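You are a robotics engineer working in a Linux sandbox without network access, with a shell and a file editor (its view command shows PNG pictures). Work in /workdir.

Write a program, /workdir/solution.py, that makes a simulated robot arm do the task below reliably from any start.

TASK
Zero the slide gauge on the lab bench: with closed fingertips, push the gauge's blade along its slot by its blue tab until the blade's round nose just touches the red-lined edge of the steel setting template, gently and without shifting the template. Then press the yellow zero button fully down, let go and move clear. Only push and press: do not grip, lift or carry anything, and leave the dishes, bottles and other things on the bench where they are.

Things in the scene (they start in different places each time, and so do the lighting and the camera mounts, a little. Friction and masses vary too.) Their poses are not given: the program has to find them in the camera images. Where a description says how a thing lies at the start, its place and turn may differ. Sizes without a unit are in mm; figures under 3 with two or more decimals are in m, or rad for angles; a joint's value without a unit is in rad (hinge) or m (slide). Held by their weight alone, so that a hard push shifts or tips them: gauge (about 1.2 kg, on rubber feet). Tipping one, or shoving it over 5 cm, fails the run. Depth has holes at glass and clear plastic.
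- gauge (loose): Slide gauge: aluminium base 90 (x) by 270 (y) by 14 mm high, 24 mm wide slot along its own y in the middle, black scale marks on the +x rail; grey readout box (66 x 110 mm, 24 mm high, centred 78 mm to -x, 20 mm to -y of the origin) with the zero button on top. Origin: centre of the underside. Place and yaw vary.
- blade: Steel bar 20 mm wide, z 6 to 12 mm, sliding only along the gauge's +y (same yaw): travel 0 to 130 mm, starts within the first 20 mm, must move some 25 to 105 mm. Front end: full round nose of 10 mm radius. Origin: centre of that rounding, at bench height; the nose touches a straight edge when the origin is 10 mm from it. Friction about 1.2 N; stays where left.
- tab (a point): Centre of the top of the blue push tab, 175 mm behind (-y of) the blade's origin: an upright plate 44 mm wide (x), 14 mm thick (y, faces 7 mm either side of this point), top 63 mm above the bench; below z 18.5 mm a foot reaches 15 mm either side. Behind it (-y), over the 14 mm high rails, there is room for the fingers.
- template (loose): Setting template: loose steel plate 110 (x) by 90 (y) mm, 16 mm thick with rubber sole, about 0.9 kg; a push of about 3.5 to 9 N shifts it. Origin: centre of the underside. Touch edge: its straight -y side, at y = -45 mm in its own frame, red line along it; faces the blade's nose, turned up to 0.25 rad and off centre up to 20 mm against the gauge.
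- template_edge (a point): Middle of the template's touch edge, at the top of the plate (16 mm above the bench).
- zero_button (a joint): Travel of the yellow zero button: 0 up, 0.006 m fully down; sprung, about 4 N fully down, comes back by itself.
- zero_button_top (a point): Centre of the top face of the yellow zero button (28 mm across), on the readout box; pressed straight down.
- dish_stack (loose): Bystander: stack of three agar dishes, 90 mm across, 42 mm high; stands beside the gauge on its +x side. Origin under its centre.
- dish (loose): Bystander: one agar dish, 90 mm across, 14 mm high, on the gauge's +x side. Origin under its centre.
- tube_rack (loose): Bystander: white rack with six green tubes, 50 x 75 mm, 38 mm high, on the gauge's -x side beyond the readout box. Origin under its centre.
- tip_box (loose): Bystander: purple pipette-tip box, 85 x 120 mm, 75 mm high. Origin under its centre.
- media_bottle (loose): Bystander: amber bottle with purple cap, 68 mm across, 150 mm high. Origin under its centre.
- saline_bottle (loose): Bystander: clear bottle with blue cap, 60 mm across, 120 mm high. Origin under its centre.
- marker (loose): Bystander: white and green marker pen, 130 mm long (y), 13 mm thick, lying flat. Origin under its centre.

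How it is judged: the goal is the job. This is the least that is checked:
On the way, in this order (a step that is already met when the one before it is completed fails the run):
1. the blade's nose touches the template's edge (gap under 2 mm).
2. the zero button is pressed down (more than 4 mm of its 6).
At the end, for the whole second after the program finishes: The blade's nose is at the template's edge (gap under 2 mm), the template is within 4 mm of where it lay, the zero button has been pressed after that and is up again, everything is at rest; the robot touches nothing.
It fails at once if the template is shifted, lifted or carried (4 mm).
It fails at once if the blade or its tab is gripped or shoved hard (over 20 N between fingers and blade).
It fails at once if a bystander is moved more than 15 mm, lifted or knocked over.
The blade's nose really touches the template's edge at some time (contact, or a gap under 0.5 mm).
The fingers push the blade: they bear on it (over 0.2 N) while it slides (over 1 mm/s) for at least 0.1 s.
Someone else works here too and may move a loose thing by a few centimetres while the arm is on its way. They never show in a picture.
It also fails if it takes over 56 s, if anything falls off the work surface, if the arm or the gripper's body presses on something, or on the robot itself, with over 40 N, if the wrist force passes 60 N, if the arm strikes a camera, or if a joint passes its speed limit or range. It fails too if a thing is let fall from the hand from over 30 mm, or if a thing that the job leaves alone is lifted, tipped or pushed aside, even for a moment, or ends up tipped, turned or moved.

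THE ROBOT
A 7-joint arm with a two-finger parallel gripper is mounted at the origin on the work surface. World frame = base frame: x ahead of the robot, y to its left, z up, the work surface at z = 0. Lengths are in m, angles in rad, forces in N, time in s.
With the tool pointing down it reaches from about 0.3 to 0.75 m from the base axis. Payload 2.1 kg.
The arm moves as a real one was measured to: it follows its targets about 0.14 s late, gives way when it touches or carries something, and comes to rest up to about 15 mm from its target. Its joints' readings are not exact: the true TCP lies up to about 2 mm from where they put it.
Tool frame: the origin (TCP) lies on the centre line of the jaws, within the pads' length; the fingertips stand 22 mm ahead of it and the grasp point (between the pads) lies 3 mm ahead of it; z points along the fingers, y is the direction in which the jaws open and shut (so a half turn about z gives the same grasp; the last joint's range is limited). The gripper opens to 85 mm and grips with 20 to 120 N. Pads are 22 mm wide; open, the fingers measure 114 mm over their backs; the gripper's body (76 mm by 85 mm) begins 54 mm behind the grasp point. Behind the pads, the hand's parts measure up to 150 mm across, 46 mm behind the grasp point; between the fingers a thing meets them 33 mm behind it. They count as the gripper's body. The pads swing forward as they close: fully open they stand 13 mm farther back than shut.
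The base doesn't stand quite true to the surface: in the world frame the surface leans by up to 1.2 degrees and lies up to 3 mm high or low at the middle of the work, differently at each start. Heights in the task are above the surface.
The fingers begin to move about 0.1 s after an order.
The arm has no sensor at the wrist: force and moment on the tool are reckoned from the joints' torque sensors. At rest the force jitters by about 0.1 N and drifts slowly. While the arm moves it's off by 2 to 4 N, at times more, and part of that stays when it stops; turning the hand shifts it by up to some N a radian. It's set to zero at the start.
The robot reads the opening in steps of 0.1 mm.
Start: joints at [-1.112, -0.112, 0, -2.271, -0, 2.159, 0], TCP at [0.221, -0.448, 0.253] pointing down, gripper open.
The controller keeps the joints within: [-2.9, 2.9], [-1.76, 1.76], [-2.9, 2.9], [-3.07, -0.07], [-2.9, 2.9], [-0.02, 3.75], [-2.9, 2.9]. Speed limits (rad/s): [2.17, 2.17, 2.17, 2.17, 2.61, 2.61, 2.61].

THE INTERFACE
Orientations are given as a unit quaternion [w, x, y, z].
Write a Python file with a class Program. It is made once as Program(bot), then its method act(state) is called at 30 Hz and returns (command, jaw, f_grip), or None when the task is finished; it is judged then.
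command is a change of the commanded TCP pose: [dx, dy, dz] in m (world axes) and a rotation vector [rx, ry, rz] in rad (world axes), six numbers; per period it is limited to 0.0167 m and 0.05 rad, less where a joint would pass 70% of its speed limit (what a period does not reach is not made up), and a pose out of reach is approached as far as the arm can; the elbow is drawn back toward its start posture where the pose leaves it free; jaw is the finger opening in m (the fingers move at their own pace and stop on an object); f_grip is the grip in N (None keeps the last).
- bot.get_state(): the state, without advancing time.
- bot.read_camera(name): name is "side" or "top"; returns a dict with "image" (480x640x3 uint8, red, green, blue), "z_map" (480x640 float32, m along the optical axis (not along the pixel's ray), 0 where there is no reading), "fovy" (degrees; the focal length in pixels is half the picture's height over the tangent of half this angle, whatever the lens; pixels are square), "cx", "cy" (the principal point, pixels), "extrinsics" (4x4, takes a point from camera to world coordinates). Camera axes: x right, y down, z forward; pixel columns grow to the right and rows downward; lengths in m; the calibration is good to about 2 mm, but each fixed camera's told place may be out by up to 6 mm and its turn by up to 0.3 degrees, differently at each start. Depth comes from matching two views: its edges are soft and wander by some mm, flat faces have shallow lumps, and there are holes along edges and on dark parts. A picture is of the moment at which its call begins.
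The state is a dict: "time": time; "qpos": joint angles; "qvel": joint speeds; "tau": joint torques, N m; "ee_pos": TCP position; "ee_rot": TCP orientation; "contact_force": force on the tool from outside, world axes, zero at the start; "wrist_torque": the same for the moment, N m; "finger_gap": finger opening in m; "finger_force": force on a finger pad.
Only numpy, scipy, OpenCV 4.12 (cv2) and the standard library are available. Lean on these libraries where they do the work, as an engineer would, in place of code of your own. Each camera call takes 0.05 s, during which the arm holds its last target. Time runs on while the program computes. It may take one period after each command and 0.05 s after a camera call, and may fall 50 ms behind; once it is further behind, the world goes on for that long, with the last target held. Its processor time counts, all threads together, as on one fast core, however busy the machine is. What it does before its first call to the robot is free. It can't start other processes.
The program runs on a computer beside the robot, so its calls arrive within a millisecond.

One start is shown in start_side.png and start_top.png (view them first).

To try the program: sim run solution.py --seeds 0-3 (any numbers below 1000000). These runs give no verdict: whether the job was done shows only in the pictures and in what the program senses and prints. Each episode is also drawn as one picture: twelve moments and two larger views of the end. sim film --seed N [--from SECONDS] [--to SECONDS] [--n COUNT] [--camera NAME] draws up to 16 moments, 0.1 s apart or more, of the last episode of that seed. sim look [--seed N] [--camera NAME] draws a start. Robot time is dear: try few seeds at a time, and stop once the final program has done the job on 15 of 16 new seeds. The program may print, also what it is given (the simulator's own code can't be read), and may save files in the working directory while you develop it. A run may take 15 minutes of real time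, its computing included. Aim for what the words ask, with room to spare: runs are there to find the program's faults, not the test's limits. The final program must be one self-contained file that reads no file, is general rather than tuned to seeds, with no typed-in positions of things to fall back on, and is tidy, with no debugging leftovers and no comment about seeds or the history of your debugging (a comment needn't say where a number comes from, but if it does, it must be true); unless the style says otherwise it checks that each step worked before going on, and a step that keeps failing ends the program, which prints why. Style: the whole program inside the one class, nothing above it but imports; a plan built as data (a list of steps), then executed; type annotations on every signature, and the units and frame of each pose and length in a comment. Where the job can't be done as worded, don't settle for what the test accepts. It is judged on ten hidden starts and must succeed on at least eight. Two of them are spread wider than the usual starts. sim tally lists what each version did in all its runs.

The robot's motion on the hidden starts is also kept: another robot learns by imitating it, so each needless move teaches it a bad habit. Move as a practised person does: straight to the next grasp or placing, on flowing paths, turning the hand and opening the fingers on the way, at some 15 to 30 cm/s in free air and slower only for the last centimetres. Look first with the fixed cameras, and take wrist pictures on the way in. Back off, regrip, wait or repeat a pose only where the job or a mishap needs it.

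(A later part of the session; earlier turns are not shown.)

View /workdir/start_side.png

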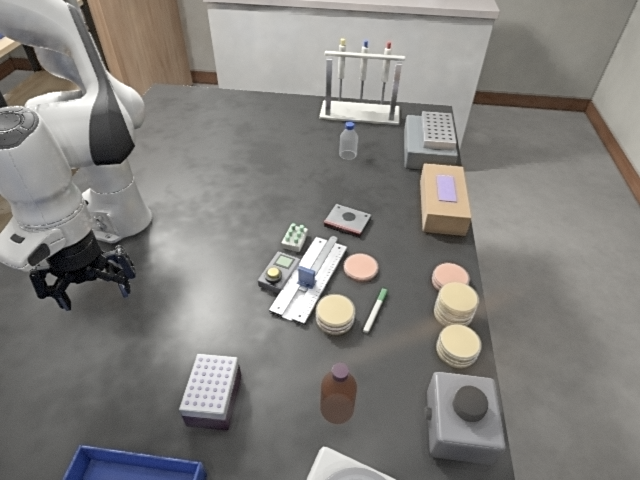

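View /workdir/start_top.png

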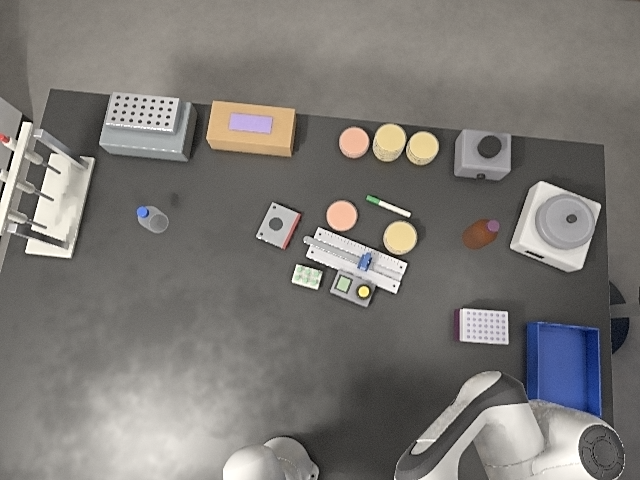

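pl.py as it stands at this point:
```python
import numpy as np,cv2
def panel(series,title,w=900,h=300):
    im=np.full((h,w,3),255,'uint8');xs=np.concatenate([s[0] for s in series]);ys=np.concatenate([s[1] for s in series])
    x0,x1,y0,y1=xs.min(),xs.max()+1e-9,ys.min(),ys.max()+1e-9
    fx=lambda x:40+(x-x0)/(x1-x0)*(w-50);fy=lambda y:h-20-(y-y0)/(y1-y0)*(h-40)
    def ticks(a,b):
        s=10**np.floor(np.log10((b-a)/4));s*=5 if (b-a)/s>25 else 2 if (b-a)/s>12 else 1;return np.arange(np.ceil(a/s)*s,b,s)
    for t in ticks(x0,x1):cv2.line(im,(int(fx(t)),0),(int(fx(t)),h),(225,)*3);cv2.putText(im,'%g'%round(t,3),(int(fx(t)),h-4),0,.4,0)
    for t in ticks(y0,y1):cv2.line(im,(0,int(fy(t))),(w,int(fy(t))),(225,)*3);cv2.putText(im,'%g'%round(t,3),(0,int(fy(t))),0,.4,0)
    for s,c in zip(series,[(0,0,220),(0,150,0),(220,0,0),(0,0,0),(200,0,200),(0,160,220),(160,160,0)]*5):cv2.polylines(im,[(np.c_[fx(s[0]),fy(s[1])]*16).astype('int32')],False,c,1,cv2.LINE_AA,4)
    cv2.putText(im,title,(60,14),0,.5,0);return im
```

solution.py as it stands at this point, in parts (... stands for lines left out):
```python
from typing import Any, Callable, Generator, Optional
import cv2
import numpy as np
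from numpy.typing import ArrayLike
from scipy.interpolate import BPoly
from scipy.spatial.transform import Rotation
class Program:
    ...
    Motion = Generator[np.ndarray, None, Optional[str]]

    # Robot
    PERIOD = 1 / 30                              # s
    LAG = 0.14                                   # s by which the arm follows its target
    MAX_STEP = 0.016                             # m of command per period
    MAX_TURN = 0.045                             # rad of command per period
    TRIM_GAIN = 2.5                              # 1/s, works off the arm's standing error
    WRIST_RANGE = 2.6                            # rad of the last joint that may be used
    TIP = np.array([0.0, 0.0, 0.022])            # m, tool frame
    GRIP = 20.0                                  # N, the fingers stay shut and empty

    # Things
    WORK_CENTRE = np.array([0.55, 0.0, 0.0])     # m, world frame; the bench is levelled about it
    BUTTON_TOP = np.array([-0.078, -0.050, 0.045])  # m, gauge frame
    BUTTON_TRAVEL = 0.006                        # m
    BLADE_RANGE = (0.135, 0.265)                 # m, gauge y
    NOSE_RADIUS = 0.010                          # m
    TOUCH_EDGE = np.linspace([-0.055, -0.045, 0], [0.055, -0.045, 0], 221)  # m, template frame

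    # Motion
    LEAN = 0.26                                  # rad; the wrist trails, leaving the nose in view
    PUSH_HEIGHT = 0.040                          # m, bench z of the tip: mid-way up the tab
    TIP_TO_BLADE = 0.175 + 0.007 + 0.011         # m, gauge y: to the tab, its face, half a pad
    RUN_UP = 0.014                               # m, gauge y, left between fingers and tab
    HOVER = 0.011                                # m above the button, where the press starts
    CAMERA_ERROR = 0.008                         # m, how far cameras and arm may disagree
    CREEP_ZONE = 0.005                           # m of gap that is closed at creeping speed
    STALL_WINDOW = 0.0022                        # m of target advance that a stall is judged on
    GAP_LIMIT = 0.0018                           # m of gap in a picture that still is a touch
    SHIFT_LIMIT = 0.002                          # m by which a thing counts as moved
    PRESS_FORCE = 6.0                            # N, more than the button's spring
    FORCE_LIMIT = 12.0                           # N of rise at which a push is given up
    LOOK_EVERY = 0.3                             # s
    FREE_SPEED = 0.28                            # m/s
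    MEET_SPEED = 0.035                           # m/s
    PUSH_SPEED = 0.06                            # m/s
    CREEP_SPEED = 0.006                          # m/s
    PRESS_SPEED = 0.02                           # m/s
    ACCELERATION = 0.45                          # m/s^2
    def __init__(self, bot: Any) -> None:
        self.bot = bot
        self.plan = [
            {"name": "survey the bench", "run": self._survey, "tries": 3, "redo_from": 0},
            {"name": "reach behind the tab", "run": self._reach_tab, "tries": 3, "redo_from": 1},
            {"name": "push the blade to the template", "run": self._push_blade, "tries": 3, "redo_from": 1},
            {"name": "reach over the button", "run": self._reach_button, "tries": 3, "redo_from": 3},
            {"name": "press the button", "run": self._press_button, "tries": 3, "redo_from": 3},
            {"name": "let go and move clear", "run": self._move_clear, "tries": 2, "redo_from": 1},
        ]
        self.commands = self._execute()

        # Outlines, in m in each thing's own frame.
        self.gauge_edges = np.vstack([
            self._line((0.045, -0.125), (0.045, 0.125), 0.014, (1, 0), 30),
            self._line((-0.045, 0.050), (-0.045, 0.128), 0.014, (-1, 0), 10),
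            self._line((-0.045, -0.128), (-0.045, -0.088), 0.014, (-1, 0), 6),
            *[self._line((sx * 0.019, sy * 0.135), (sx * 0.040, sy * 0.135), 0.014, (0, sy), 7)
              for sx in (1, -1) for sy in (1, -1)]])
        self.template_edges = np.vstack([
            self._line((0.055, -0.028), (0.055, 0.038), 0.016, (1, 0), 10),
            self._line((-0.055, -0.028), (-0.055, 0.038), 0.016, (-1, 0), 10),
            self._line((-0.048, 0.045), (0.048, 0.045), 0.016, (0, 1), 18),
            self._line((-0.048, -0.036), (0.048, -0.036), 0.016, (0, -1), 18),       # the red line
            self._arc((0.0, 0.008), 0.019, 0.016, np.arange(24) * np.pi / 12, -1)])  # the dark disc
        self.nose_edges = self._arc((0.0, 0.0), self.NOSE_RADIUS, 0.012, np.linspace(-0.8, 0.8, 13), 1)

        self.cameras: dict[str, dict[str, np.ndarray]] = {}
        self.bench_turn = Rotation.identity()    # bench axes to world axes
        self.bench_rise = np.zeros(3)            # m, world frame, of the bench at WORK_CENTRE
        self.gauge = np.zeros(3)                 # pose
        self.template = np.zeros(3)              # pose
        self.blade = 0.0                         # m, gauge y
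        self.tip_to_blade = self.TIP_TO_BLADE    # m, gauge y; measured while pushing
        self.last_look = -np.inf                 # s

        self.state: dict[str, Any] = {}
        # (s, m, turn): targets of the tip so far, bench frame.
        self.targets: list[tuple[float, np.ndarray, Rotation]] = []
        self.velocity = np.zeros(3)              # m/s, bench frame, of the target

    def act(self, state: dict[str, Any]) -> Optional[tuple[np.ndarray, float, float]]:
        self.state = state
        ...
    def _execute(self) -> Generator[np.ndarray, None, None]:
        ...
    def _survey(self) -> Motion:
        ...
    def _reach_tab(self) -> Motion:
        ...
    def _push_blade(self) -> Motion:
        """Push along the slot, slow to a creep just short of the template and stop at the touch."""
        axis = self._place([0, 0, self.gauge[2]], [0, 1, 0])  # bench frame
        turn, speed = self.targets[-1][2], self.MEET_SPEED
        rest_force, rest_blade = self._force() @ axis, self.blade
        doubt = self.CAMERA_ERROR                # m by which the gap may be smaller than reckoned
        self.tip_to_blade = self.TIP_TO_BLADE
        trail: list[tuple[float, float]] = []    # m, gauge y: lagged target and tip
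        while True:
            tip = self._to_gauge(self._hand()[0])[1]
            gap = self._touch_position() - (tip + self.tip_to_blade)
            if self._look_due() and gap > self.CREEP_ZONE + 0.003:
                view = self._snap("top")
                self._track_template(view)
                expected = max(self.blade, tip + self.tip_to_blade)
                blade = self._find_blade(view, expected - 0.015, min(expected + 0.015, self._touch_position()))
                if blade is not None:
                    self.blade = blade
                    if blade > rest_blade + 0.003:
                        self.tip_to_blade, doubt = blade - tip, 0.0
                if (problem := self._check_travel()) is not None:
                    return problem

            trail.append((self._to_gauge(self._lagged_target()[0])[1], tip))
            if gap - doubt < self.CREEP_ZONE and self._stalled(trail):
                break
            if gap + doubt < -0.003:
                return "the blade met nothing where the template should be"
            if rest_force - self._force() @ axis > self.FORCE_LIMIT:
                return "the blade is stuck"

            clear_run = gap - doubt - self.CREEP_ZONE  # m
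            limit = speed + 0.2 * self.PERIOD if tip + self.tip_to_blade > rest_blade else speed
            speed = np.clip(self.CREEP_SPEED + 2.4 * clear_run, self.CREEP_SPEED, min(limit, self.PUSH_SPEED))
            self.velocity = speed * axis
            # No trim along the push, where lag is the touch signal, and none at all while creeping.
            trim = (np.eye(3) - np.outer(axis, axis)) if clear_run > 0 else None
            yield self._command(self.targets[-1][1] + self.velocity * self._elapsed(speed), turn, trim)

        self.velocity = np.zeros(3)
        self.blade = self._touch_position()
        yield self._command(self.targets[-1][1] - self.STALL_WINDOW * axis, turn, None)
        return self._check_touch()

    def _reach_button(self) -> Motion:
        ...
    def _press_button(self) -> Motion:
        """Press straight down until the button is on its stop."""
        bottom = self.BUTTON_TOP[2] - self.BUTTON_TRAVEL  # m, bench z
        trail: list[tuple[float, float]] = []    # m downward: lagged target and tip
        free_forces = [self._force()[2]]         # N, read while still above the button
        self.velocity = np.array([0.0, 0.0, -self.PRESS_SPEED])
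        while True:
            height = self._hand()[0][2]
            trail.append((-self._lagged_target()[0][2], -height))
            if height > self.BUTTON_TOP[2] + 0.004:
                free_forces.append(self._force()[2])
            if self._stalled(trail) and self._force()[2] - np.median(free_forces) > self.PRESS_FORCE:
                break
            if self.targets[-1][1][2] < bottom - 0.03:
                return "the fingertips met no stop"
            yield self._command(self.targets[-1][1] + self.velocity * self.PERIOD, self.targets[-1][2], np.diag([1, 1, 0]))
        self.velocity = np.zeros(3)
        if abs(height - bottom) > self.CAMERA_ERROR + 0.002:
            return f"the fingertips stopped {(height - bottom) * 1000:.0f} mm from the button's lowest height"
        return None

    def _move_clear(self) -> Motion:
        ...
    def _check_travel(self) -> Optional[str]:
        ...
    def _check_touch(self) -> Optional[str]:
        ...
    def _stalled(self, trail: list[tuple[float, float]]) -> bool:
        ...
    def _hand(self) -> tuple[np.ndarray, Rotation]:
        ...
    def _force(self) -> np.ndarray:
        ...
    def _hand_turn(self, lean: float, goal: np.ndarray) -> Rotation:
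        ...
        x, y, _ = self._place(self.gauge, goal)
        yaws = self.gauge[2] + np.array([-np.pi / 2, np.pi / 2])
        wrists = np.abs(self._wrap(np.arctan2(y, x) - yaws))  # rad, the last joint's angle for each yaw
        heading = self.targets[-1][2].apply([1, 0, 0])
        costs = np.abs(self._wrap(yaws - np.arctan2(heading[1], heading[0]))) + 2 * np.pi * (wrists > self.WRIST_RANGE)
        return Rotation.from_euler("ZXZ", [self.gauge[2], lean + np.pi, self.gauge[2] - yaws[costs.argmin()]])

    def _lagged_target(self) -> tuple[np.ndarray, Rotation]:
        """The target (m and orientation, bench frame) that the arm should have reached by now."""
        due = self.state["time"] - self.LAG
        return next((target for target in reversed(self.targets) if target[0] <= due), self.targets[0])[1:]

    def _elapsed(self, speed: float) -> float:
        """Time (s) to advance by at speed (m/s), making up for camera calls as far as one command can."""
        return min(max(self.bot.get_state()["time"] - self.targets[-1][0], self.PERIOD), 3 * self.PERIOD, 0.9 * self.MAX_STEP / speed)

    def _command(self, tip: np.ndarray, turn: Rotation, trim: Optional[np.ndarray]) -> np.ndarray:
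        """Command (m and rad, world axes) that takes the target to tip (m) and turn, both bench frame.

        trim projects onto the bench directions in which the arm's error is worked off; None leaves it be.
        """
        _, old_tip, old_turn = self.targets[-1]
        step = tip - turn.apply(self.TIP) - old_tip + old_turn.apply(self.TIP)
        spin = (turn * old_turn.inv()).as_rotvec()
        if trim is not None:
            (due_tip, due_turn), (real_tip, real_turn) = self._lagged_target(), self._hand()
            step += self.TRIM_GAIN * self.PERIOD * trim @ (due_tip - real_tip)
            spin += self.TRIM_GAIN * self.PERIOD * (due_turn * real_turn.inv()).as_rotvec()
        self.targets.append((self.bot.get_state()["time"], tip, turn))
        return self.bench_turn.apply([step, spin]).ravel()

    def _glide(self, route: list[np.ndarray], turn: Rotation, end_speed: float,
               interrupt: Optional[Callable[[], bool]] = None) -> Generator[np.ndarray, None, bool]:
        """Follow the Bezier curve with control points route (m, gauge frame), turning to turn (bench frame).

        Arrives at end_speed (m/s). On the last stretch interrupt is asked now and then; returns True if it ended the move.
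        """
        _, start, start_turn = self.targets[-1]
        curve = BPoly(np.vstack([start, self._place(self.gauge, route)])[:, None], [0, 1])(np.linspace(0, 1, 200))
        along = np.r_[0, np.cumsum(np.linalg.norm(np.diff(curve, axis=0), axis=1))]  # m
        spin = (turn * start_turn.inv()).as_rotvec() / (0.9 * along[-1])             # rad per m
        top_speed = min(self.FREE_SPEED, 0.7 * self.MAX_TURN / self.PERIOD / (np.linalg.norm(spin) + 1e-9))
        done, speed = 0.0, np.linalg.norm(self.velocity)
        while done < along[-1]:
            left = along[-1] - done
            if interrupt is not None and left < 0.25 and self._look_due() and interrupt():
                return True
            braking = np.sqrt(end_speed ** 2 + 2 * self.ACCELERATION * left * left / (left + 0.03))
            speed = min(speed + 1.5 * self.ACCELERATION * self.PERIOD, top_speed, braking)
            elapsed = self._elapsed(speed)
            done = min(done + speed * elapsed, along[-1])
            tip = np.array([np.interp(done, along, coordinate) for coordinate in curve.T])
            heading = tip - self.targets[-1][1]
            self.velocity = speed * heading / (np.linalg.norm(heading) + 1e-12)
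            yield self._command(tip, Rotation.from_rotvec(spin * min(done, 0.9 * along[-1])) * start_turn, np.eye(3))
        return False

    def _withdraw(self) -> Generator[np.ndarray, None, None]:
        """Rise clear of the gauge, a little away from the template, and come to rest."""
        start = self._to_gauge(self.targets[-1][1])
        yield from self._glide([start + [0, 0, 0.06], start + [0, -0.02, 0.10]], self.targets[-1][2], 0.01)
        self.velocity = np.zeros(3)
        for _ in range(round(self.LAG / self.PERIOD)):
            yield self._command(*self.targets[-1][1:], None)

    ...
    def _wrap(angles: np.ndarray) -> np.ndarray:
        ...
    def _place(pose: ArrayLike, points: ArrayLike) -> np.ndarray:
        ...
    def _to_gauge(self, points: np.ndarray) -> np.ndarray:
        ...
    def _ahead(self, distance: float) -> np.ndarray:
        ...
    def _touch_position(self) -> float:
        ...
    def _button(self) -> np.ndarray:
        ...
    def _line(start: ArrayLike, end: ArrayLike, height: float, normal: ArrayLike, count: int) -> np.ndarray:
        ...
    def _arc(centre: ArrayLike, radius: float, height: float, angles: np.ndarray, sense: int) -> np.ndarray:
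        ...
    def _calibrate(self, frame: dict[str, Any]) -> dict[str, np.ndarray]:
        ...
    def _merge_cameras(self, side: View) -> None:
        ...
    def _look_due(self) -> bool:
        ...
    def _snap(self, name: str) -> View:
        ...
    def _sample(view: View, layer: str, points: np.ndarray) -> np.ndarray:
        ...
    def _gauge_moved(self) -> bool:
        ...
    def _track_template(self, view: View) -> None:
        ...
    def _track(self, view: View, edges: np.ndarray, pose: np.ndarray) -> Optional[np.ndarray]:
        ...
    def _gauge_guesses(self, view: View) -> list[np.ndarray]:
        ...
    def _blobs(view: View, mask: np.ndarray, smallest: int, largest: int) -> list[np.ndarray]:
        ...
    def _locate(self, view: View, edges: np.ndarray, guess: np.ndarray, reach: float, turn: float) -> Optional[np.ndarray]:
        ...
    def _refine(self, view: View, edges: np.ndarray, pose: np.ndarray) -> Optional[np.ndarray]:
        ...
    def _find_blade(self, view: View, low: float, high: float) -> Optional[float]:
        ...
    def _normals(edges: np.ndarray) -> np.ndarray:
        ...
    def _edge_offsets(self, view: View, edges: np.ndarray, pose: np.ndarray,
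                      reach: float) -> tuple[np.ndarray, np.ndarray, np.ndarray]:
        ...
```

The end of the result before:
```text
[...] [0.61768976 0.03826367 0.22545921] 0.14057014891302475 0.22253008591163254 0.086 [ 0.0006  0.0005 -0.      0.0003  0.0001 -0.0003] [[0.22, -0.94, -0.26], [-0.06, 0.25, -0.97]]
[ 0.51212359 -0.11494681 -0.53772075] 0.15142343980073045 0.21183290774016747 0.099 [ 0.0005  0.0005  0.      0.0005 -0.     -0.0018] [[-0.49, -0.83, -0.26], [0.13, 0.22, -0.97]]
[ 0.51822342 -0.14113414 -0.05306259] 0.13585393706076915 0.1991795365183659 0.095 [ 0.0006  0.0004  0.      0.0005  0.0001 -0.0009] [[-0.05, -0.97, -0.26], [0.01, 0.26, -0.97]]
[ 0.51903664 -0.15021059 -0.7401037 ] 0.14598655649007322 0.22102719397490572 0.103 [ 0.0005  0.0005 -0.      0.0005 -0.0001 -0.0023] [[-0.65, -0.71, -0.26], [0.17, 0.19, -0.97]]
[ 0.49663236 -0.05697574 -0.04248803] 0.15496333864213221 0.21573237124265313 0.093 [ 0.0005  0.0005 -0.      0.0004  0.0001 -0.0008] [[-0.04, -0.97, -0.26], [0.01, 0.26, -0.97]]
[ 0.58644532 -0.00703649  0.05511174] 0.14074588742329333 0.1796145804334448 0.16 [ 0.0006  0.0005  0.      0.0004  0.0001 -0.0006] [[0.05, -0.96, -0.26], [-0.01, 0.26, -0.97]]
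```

```bash
cd /workdir; cat > a3.py <<'E'
import pickle,glob,numpy as np,cv2,sys,os
from pl import panel
fs=sorted(glob.glob('data/r_*.pkl'),key=os.path.getmtime);cols=[]
for fn in fs:
    d=pickle.load(open(fn,'rb'));L=d['log'];A=lambda k:np.array([l[k] for l in L]);t=A('time');ph=A('ph');g=L[-1]['g'];c,s=np.cos(g[2]),np.sin(g[2]);Rm=np.array([[c,-s,0],[s,c,0],[0,0,1]])
    p=(A('tip')-[g[0],g[1],0])@Rm*1e3;r=(A('ref')-[g[0],g[1],0])@Rm*1e3;F=A('F')@Rm;W=640
    m=np.flatnonzero(ph=='_push_blade');b=np.flatnonzero(ph=='_press_button');q=A('q');G=A('g')
    if len(m)==0 or len(b)==0: print(fn,'INCOMPLETE');continue
    e=m[-1];gap=(L[e]['touch']-L[e]['t2b'])*1e3-p[e,1];lk=[l for l in d['looks'] if l[1] in('_push_blade','_move_clear')]
    gs=[None if l[2] is None else round((l[3]-l[2])*1e3,1) for l in lk]
    zb=p[b[-1],2];bb=np.arange(b[0]-10,b[-1]+1);fz=lambda lo,hi:np.median(F[bb,2][(p[bb,2]>zb+lo)&(p[bb,2]<zb+hi)])
    print(fn[7:-4],'T%.1f'%t[-1],'push %.1f'%(t[e]-t[m[0]]),'predgap %.1f'%gap,'t2b %.1f'%(L[e]['t2b']*1e3-193),'dF %.1f'%(np.median(F[e-22:e-14,1])-F[e-3:e+8,1].min()),'gaps',gs[-4:],'miss',sum(x is None for x in gs),
      'tplshift %.2f'%(np.linalg.norm(lk[-1][4][:2]-q[m[0],:2])*1e3),'moved q %.0f g %.0f'%(np.linalg.norm(q[m[0],:2]-q[0,:2])*1e3,np.linalg.norm(G[-1,:2]-G[0,:2])*1e3),'lane',p[m[0],[0,2]].round(0),'btn',(p[b[-1]]-[-78,-50-(L[e]['t2b']*1e3-193),39]).round(1),'spring %.1f'%(fz(.5,2.5)-fz(7.5,16)),'q7 %.2f'%abs(A('qpos')[:,6]).max())
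    v=np.linalg.norm(np.diff(p,axis=0),axis=1)/np.diff(t);mm=np.arange(m[0]-10,e+20)
    cols.append(np.vstack([panel([(t[1:],v)],'speed '+fn,W),panel([(p[:,1],p[:,2]),(r[:,1],r[:,2])],'y-z',W),panel([(p[m[0]-20:,0],p[m[0]-20:,2]),(r[m[0]-20:,0],r[m[0]-20:,2])],'x-z',W),panel([(t[mm],(r-p)[mm,i]) for i in range(3)],'ref-pos',W),panel([(t,F[:,i]) for i in range(3)],'F',W),panel([(t[m],v[m])],'push speed',W)]))
cv2.imwrite('pics/a.png',np.hstack(cols[-3:]))
E
cat solution.py dev_tail.py > dev.py; sim run dev.py --seeds 3-5; python3 a3.py
```

View /workdir/pics/a.png

```text
seed 3: ran (12.72 s, 0.1 s of it while the program computed)
  peaks (forces smoothed over 0.04 s; joint_speed as a share of its limit): {'wrist_N': 10.34, 'joint_speed': 0.28}
  printed:
    Trying again to reach over the button: the fingertips are 12 mm beside the button
    Gauge zeroed.
    key 0.411
seed 4: ran (12.17 s, 0.16 s of it while the program computed)
  peaks (forces smoothed over 0.04 s; joint_speed as a share of its limit): {'wrist_N': 12.39, 'joint_speed': 0.47}
  printed:
    Trying again to reach over the button: the fingertips are 14 mm beside the button
    Gauge zeroed.
    key -0.740
seed 5: ran (11.82 s, 0.24 s of it while the program computed)
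  peaks (forces smoothed over 0.04 s; joint_speed as a share of its limit): {'wrist_N': 11.79, 'joint_speed': 0.31}
  printed:
    Trying again to reach over the button: the fingertips are 13 mm beside the button
    Gauge zeroed.
    key -0.053
seed 3 drawn, picture: /workdir/pics/film_14_3.png
seed 4 drawn, picture: /workdir/pics/film_14_4.png
seed 5 drawn, picture: /workdir/pics/film_14_5.png
3 run
-0.053 T10.3 push 2.9 predgap -1.3 t2b -0.3 dF 0.3 gaps [np.float64(24.7), np.float64(8.2), np.float64(-0.7), np.float64(-0.7)] miss 0 tplshift 0.02 moved q 0 g 0 lane [ 6. 40.] btn [-0.4  0.1  0.4] spring 3.7 q7 1.20
-0.740 T10.8 push 3.3 predgap -1.1 t2b -7.0 dF 1.2 gaps [np.float64(32.2), np.float64(13.6), np.float64(0.8), np.float64(0.5)] miss 0 tplshift 0.07 moved q 0 g 0 lane [-4. 38.] btn [ 0.6  0.4 -0.1] spring 4.2 q7 2.05
0.411 T11.4 push 3.3 predgap -1.1 t2b -4.3 dF 0.9 gaps [np.float64(43.6), np.float64(24.1), np.float64(0.0), np.float64(0.0)] miss 0 tplshift 0.01 moved q 0 g 0 lane [ 7. 39.] btn [-0.3  0.2 -2.2] spring 3.9 q7 0.83
```

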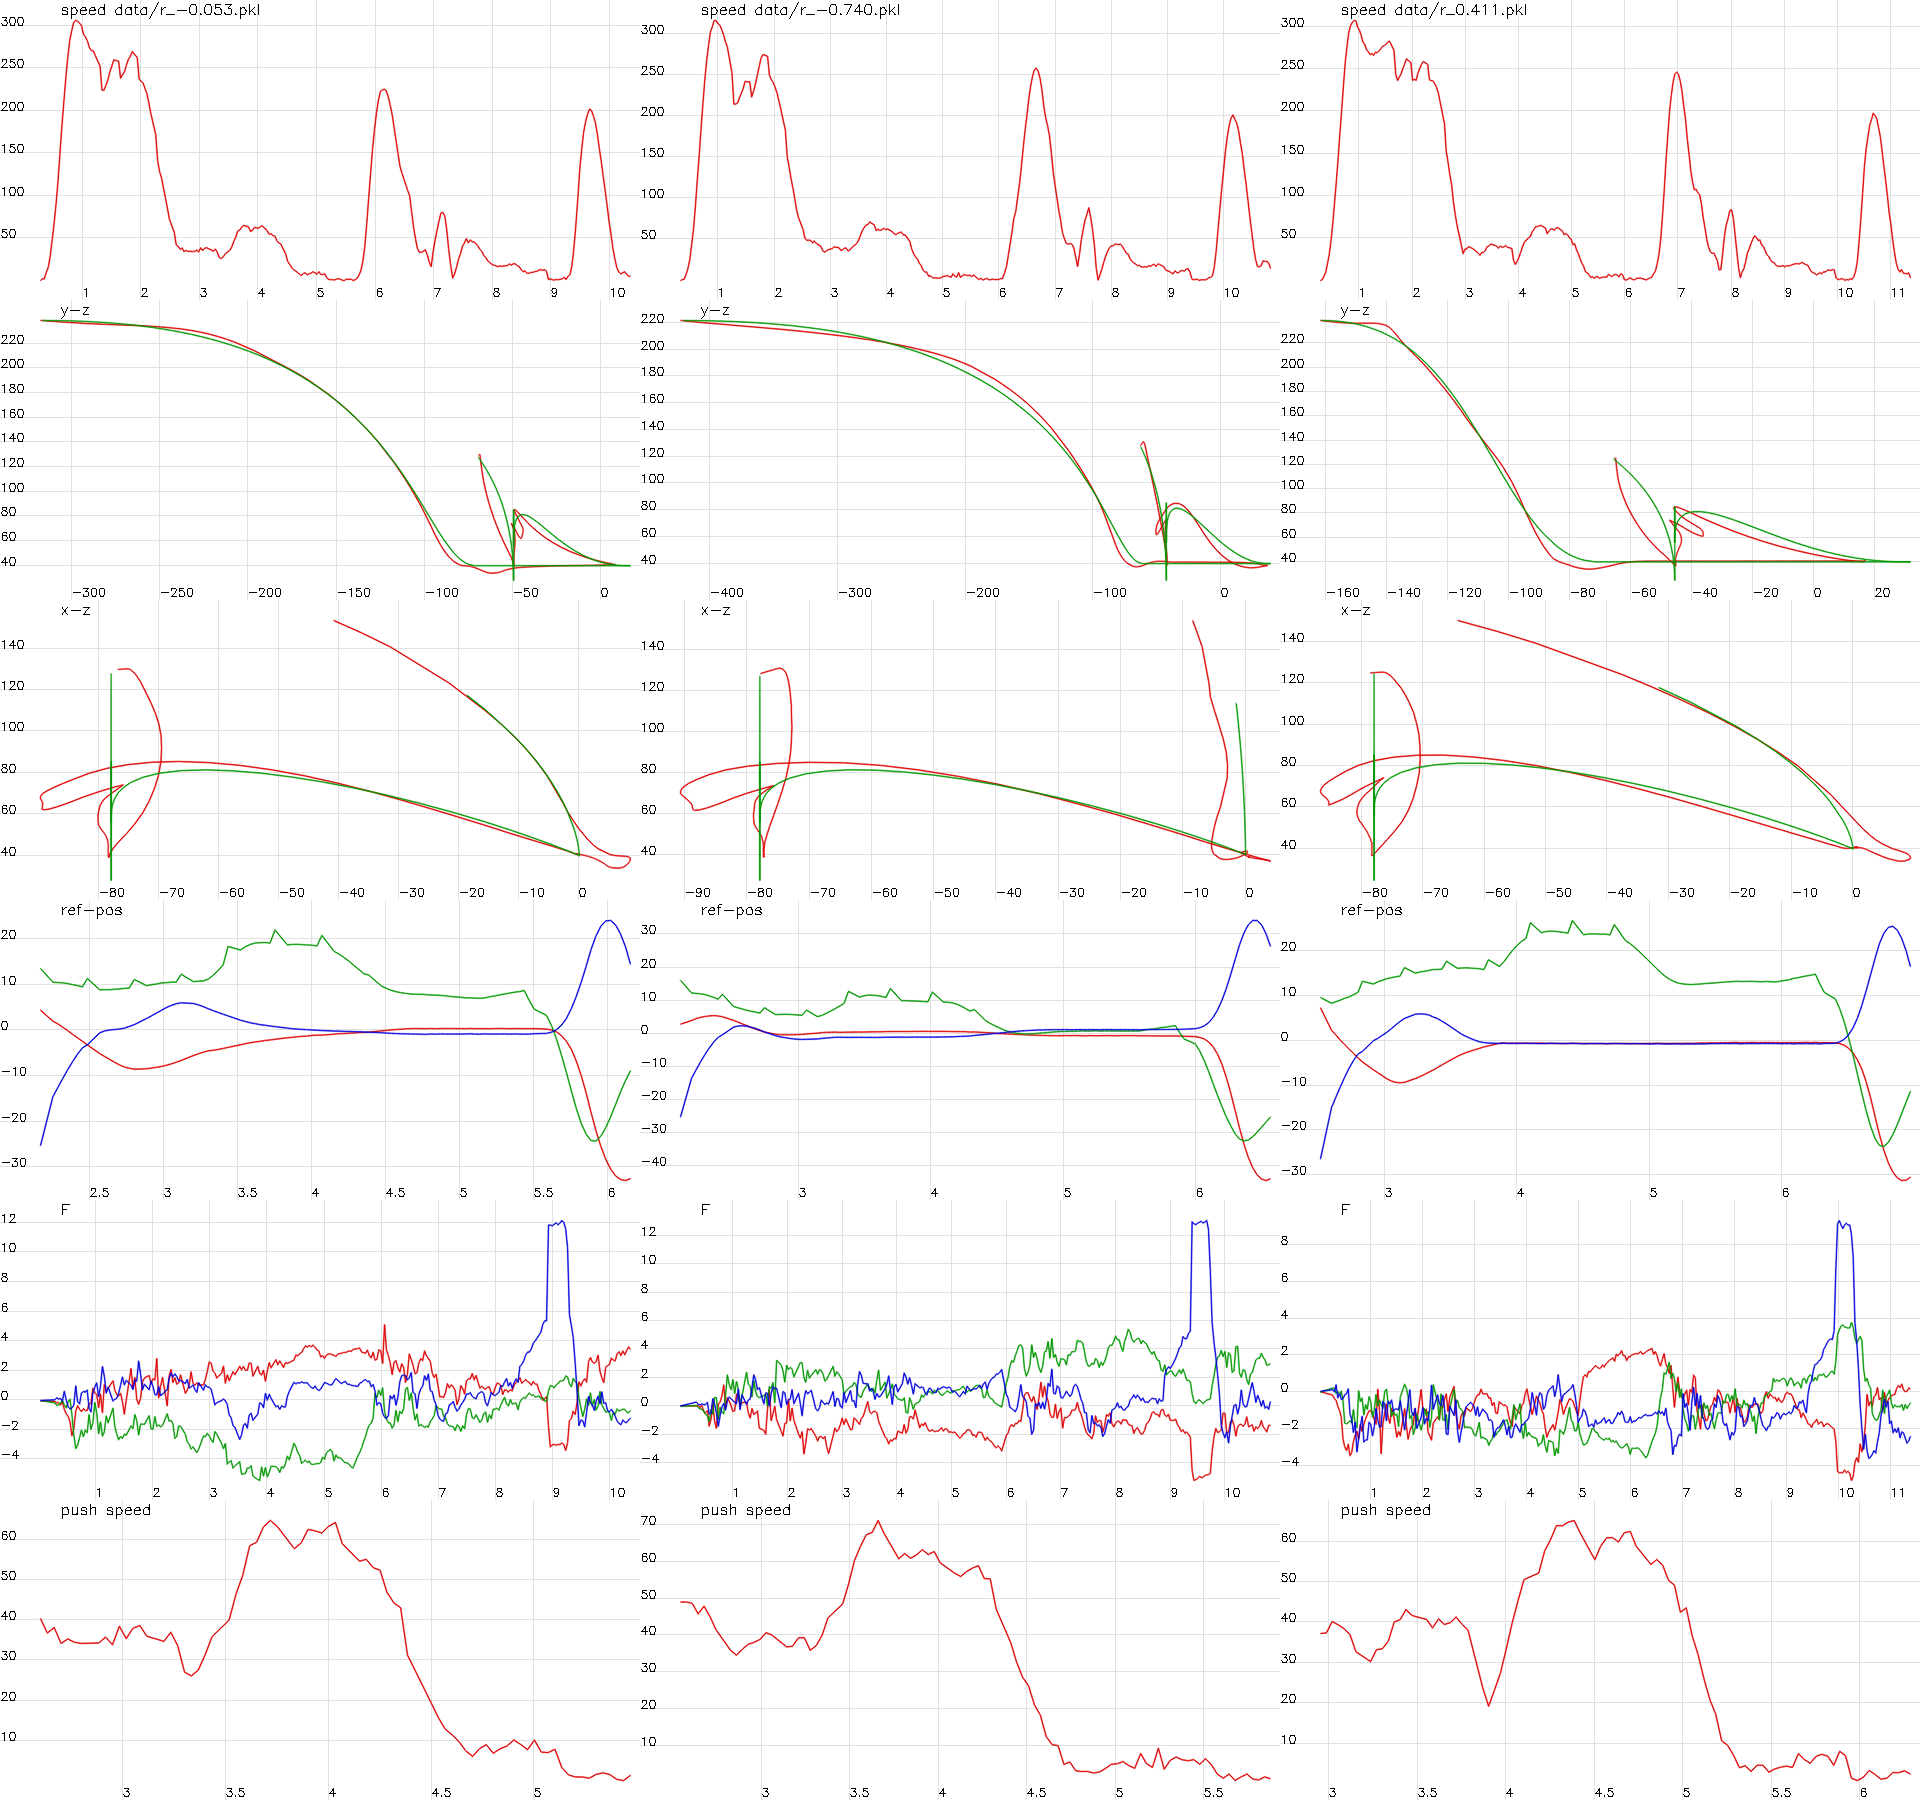

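```bash
cd /workdir; python3 - <<'E'
s=open('solution.py').read()
def rep(a,b):
    global s
    assert s.count(a)==1,a
    s=s.replace(a,b)
a=s.index('    def _command(');b=s.index('    def _glide(')
s=s[:a]+'''    def _error(self) -> np.ndarray:
        """The way (m, bench frame) from the tip to where it should be by now."""
        return self._lagged_target() - self._hand()[0]

    def _command(self, tip: np.ndarray, turn: Rotation, trim: ArrayLike = 0.0) -> np.ndarray:
        """Command (m and rad, world axes) that takes the target to tip (m) and turn, both bench frame.

        trim (m, bench frame) is worked into the standing offset between target and command.
        """
        _, old_tip, old_turn = self.targets[-1]
        correction = self.TRIM_GAIN * self.PERIOD * np.asarray(trim)
        self.offset += correction
        step = (tip - turn.apply(self.TIP)) - (old_tip - old_turn.apply(self.TIP)) + correction
        self.targets.append((self.bot.get_state()["time"], tip, turn))
        return self.bench_turn.apply([step, (turn * old_turn.inv()).as_rotvec()]).ravel()

'''+s[b:]
rep('''    def _lagged_target(self) -> tuple[np.ndarray, Rotation]:
        """The target (m and orientation, bench frame) that''','''    def _lagged_target(self) -> np.ndarray:
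        """The target (m, bench frame) that''')
rep("self.targets[0])[1:]","self.targets[0])[1]")
rep("self._to_gauge(self._lagged_target()[0])[1]","self._to_gauge(self._lagged_target())[1]")
rep("-self._lagged_target()[0][2]","-self._lagged_target()[2]")
rep("trim = (np.eye(3) - np.outer(axis, axis)) if clear_run > 0 else None","trim = (np.eye(3) - np.outer(axis, axis)) @ self._error() if clear_run > 0 else 0.0")
rep("* axis, turn, None)","* axis, turn)")
rep("np.diag([1, 1, 0]))","self._error() * [1, 1, 0])")
rep("* start_turn, np.eye(3))","* start_turn, -self.offset)")
rep("(*self.targets[-1][1:], None)","(*self.targets[-1][1:])")
rep("of the target\n\n    def act","of the target\n        self.offset = np.zeros(3)                # m, bench frame, of the command from the target\n\n    def act")
rep("RUN_UP = 0.014","RUN_UP = 0.010");rep("CREEP_ZONE = 0.005","CREEP_ZONE = 0.004")
rep("works off the arm's standing error","works off the arm's standing error in slow moves")
open('solution.py','w').write(s)
E
rm data/r_*; cat solution.py dev_tail.py > dev.py; sim run dev.py --seeds 6-9; sed -i 's/round((l\[3\]-l\[2\])\*1e3,1)/round(float(l[3]-l[2])*1e3,1)/' a3.py; python3 a3.py
```

View /workdir/pics/a.png

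```text
seed 6: ran (10.65 s, 0.15 s of it while the program computed)
  peaks (forces smoothed over 0.04 s; joint_speed as a share of its limit): {'wrist_N': 12.31, 'joint_speed': 0.29}
  printed:
    Gauge zeroed.
    key -0.042
seed 7: ran (10.72 s, 0.31 s of it while the program computed)
  peaks (forces smoothed over 0.04 s; joint_speed as a share of its limit): {'wrist_N': 11.13, 'joint_speed': 0.31}
  printed:
    Gauge zeroed.
    key 0.055
seed 8: ran (11.37 s, 0.24 s of it while the program computed)
  peaks (forces smoothed over 0.04 s; joint_speed as a share of its limit): {'wrist_N': 10.76, 'joint_speed': 0.28}
  printed:
    Gauge zeroed.
    key 0.119
seed 9: ran (11.32 s, 0.17 s of it while the program computed)
  peaks (forces smoothed over 0.04 s; joint_speed as a share of its limit): {'wrist_N': 10.31, 'joint_speed': 0.28}
  printed:
    Gauge zeroed.
    key 0.022
seed 6 drawn, picture: /workdir/pics/film_18_6.png
seed 7 drawn, picture: /workdir/pics/film_18_7.png
seed 8 drawn, picture: /workdir/pics/film_18_8.png
seed 9 drawn, picture: /workdir/pics/film_18_9.png
4 run
0.055 T9.2 push 2.3 predgap 0.2 t2b 0.4 dF 1.3 gaps [25.0, 9.0, 0.8, 0.8] miss 0 tplshift 0.02 moved q 0 g 0 lane [-7. 39.] btn [0.3 0.1 4.7] spring 3.5 q7 1.36
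-0.042 T9.3 push 2.6 predgap -0.3 t2b 2.1 dF 0.8 gaps [28.4, 10.5, 0.3, 0.3] miss 0 tplshift 0.04 moved q 0 g 0 lane [-7. 40.] btn [ 0.3 -0.1  4.5] spring 4.3 q7 1.35
0.119 T10.0 push 2.5 predgap 0.1 t2b -4.4 dF 2.2 gaps [24.4, 7.9, 1.1, 1.2] miss 0 tplshift 0.14 moved q 0 g 0 lane [-7. 40.] btn [0.5 0.  4.7] spring 2.8 q7 1.61
0.022 T10.0 push 2.9 predgap -0.6 t2b 1.1 dF 1.3 gaps [28.2, 9.7, 0.2, 0.2] miss 0 tplshift 0.18 moved q 0 g 0 lane [-7. 39.] btn [ 0.1 -0.   2.4] spring 2.7 q7 1.33
```

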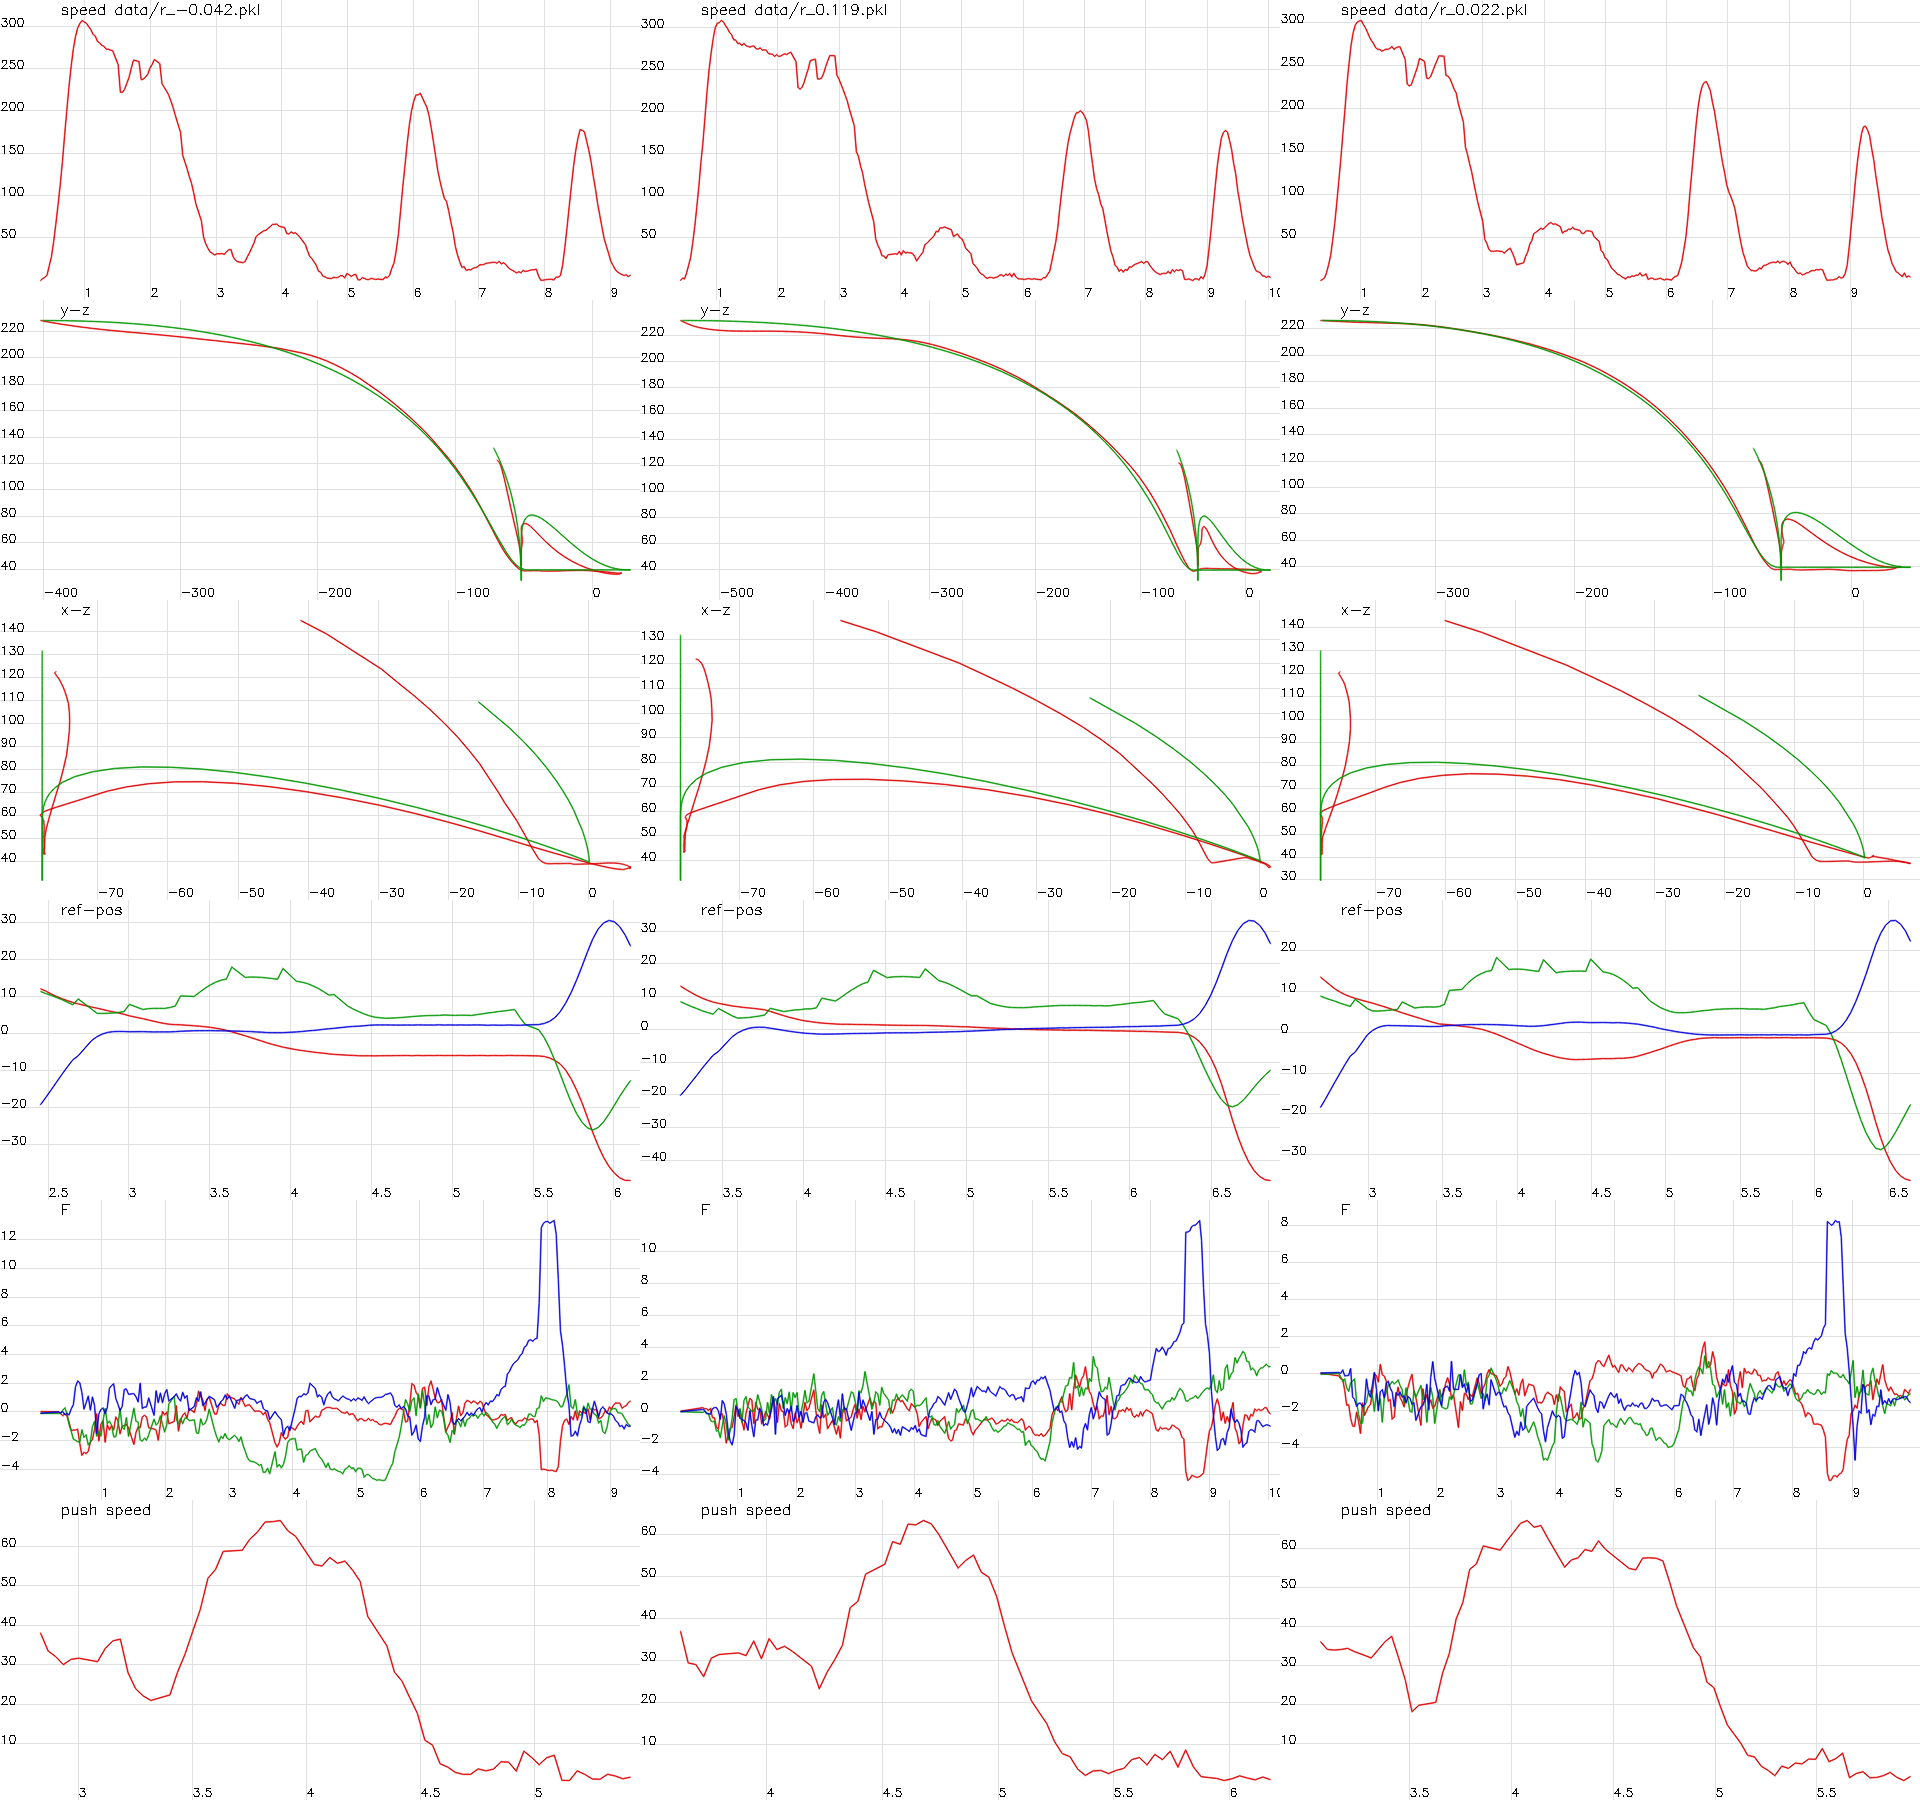

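```bash
cd /workdir; cat > a4.py <<'E'
import pickle,glob,numpy as np,cv2,sys,os
from pl import panel
fs=sorted(glob.glob('data/r_*.pkl'),key=os.path.getmtime);S=[[],[],[],[],[]];ims=[]
for fn in fs:
    d=pickle.load(open(fn,'rb'));L=d['log'];A=lambda k:np.array([l[k] for l in L]);t=A('time');ph=A('ph');g=L[-1]['g'];c,s=np.cos(g[2]),np.sin(g[2]);Rm=np.array([[c,-s,0],[s,c,0],[0,0,1]])
    p=(A('tip')-[g[0],g[1],0])@Rm*1e3;r=(A('ref')-[g[0],g[1],0])@Rm*1e3;F=A('F')@Rm
    m=np.flatnonzero(ph=='_push_blade');b=np.flatnonzero(ph=='_press_button');e=m[-1]
    if len(b)==0:continue
    rl=np.interp(t-.14,t,r[:,1]);mm=m[m>e-50];ratio=np.array([(p[i,1]-np.interp(rl[i]-2.2,rl[m],p[m,1]))/2.2 for i in mm])
    S[0].append((t[mm]-t[e],np.clip(ratio,0,1.3)));k=m[m>e-30];S[1].append((t[k]-t[e],p[k,1]-p[e,1]));S[2].append((t[k]-t[e],F[k,1]-F[e-12,1]));S[3].append((p[b,2]-p[b[-1],2],F[b,2]-np.median(F[b[:10],2])))
    print(fn,'min ratio before contact %.2f'%ratio[:-14].min())
    fr=[f for f in d['frames'] if f[1]=='top'];ims.append(cv2.addWeighted(fr[0][3]['image'],.5,fr[-1][3]['image'],.5,0)[60:400,:,::-1])
cv2.imwrite('pics/a.png',np.vstack([np.hstack([panel(S[0],'ratio',960),panel(S[1],'y',960)]),np.hstack([panel(S[2],'Fy',960),panel(S[3],'button',960)])]))
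while len(ims)%3:ims.append(0*ims[0])
cv2.imwrite('pics/b.png',np.vstack([np.hstack(ims[i:i+3]) for i in range(0,len(ims),3)]))
E
python3 a4.py
```

View /workdir/pics/a.png

View /workdir/pics/b.png

```text
data/r_0.055.pkl min ratio before contact 0.30
data/r_-0.042.pkl min ratio before contact 0.49
data/r_0.119.pkl min ratio before contact 0.52
data/r_0.022.pkl min ratio before contact 0.49
```

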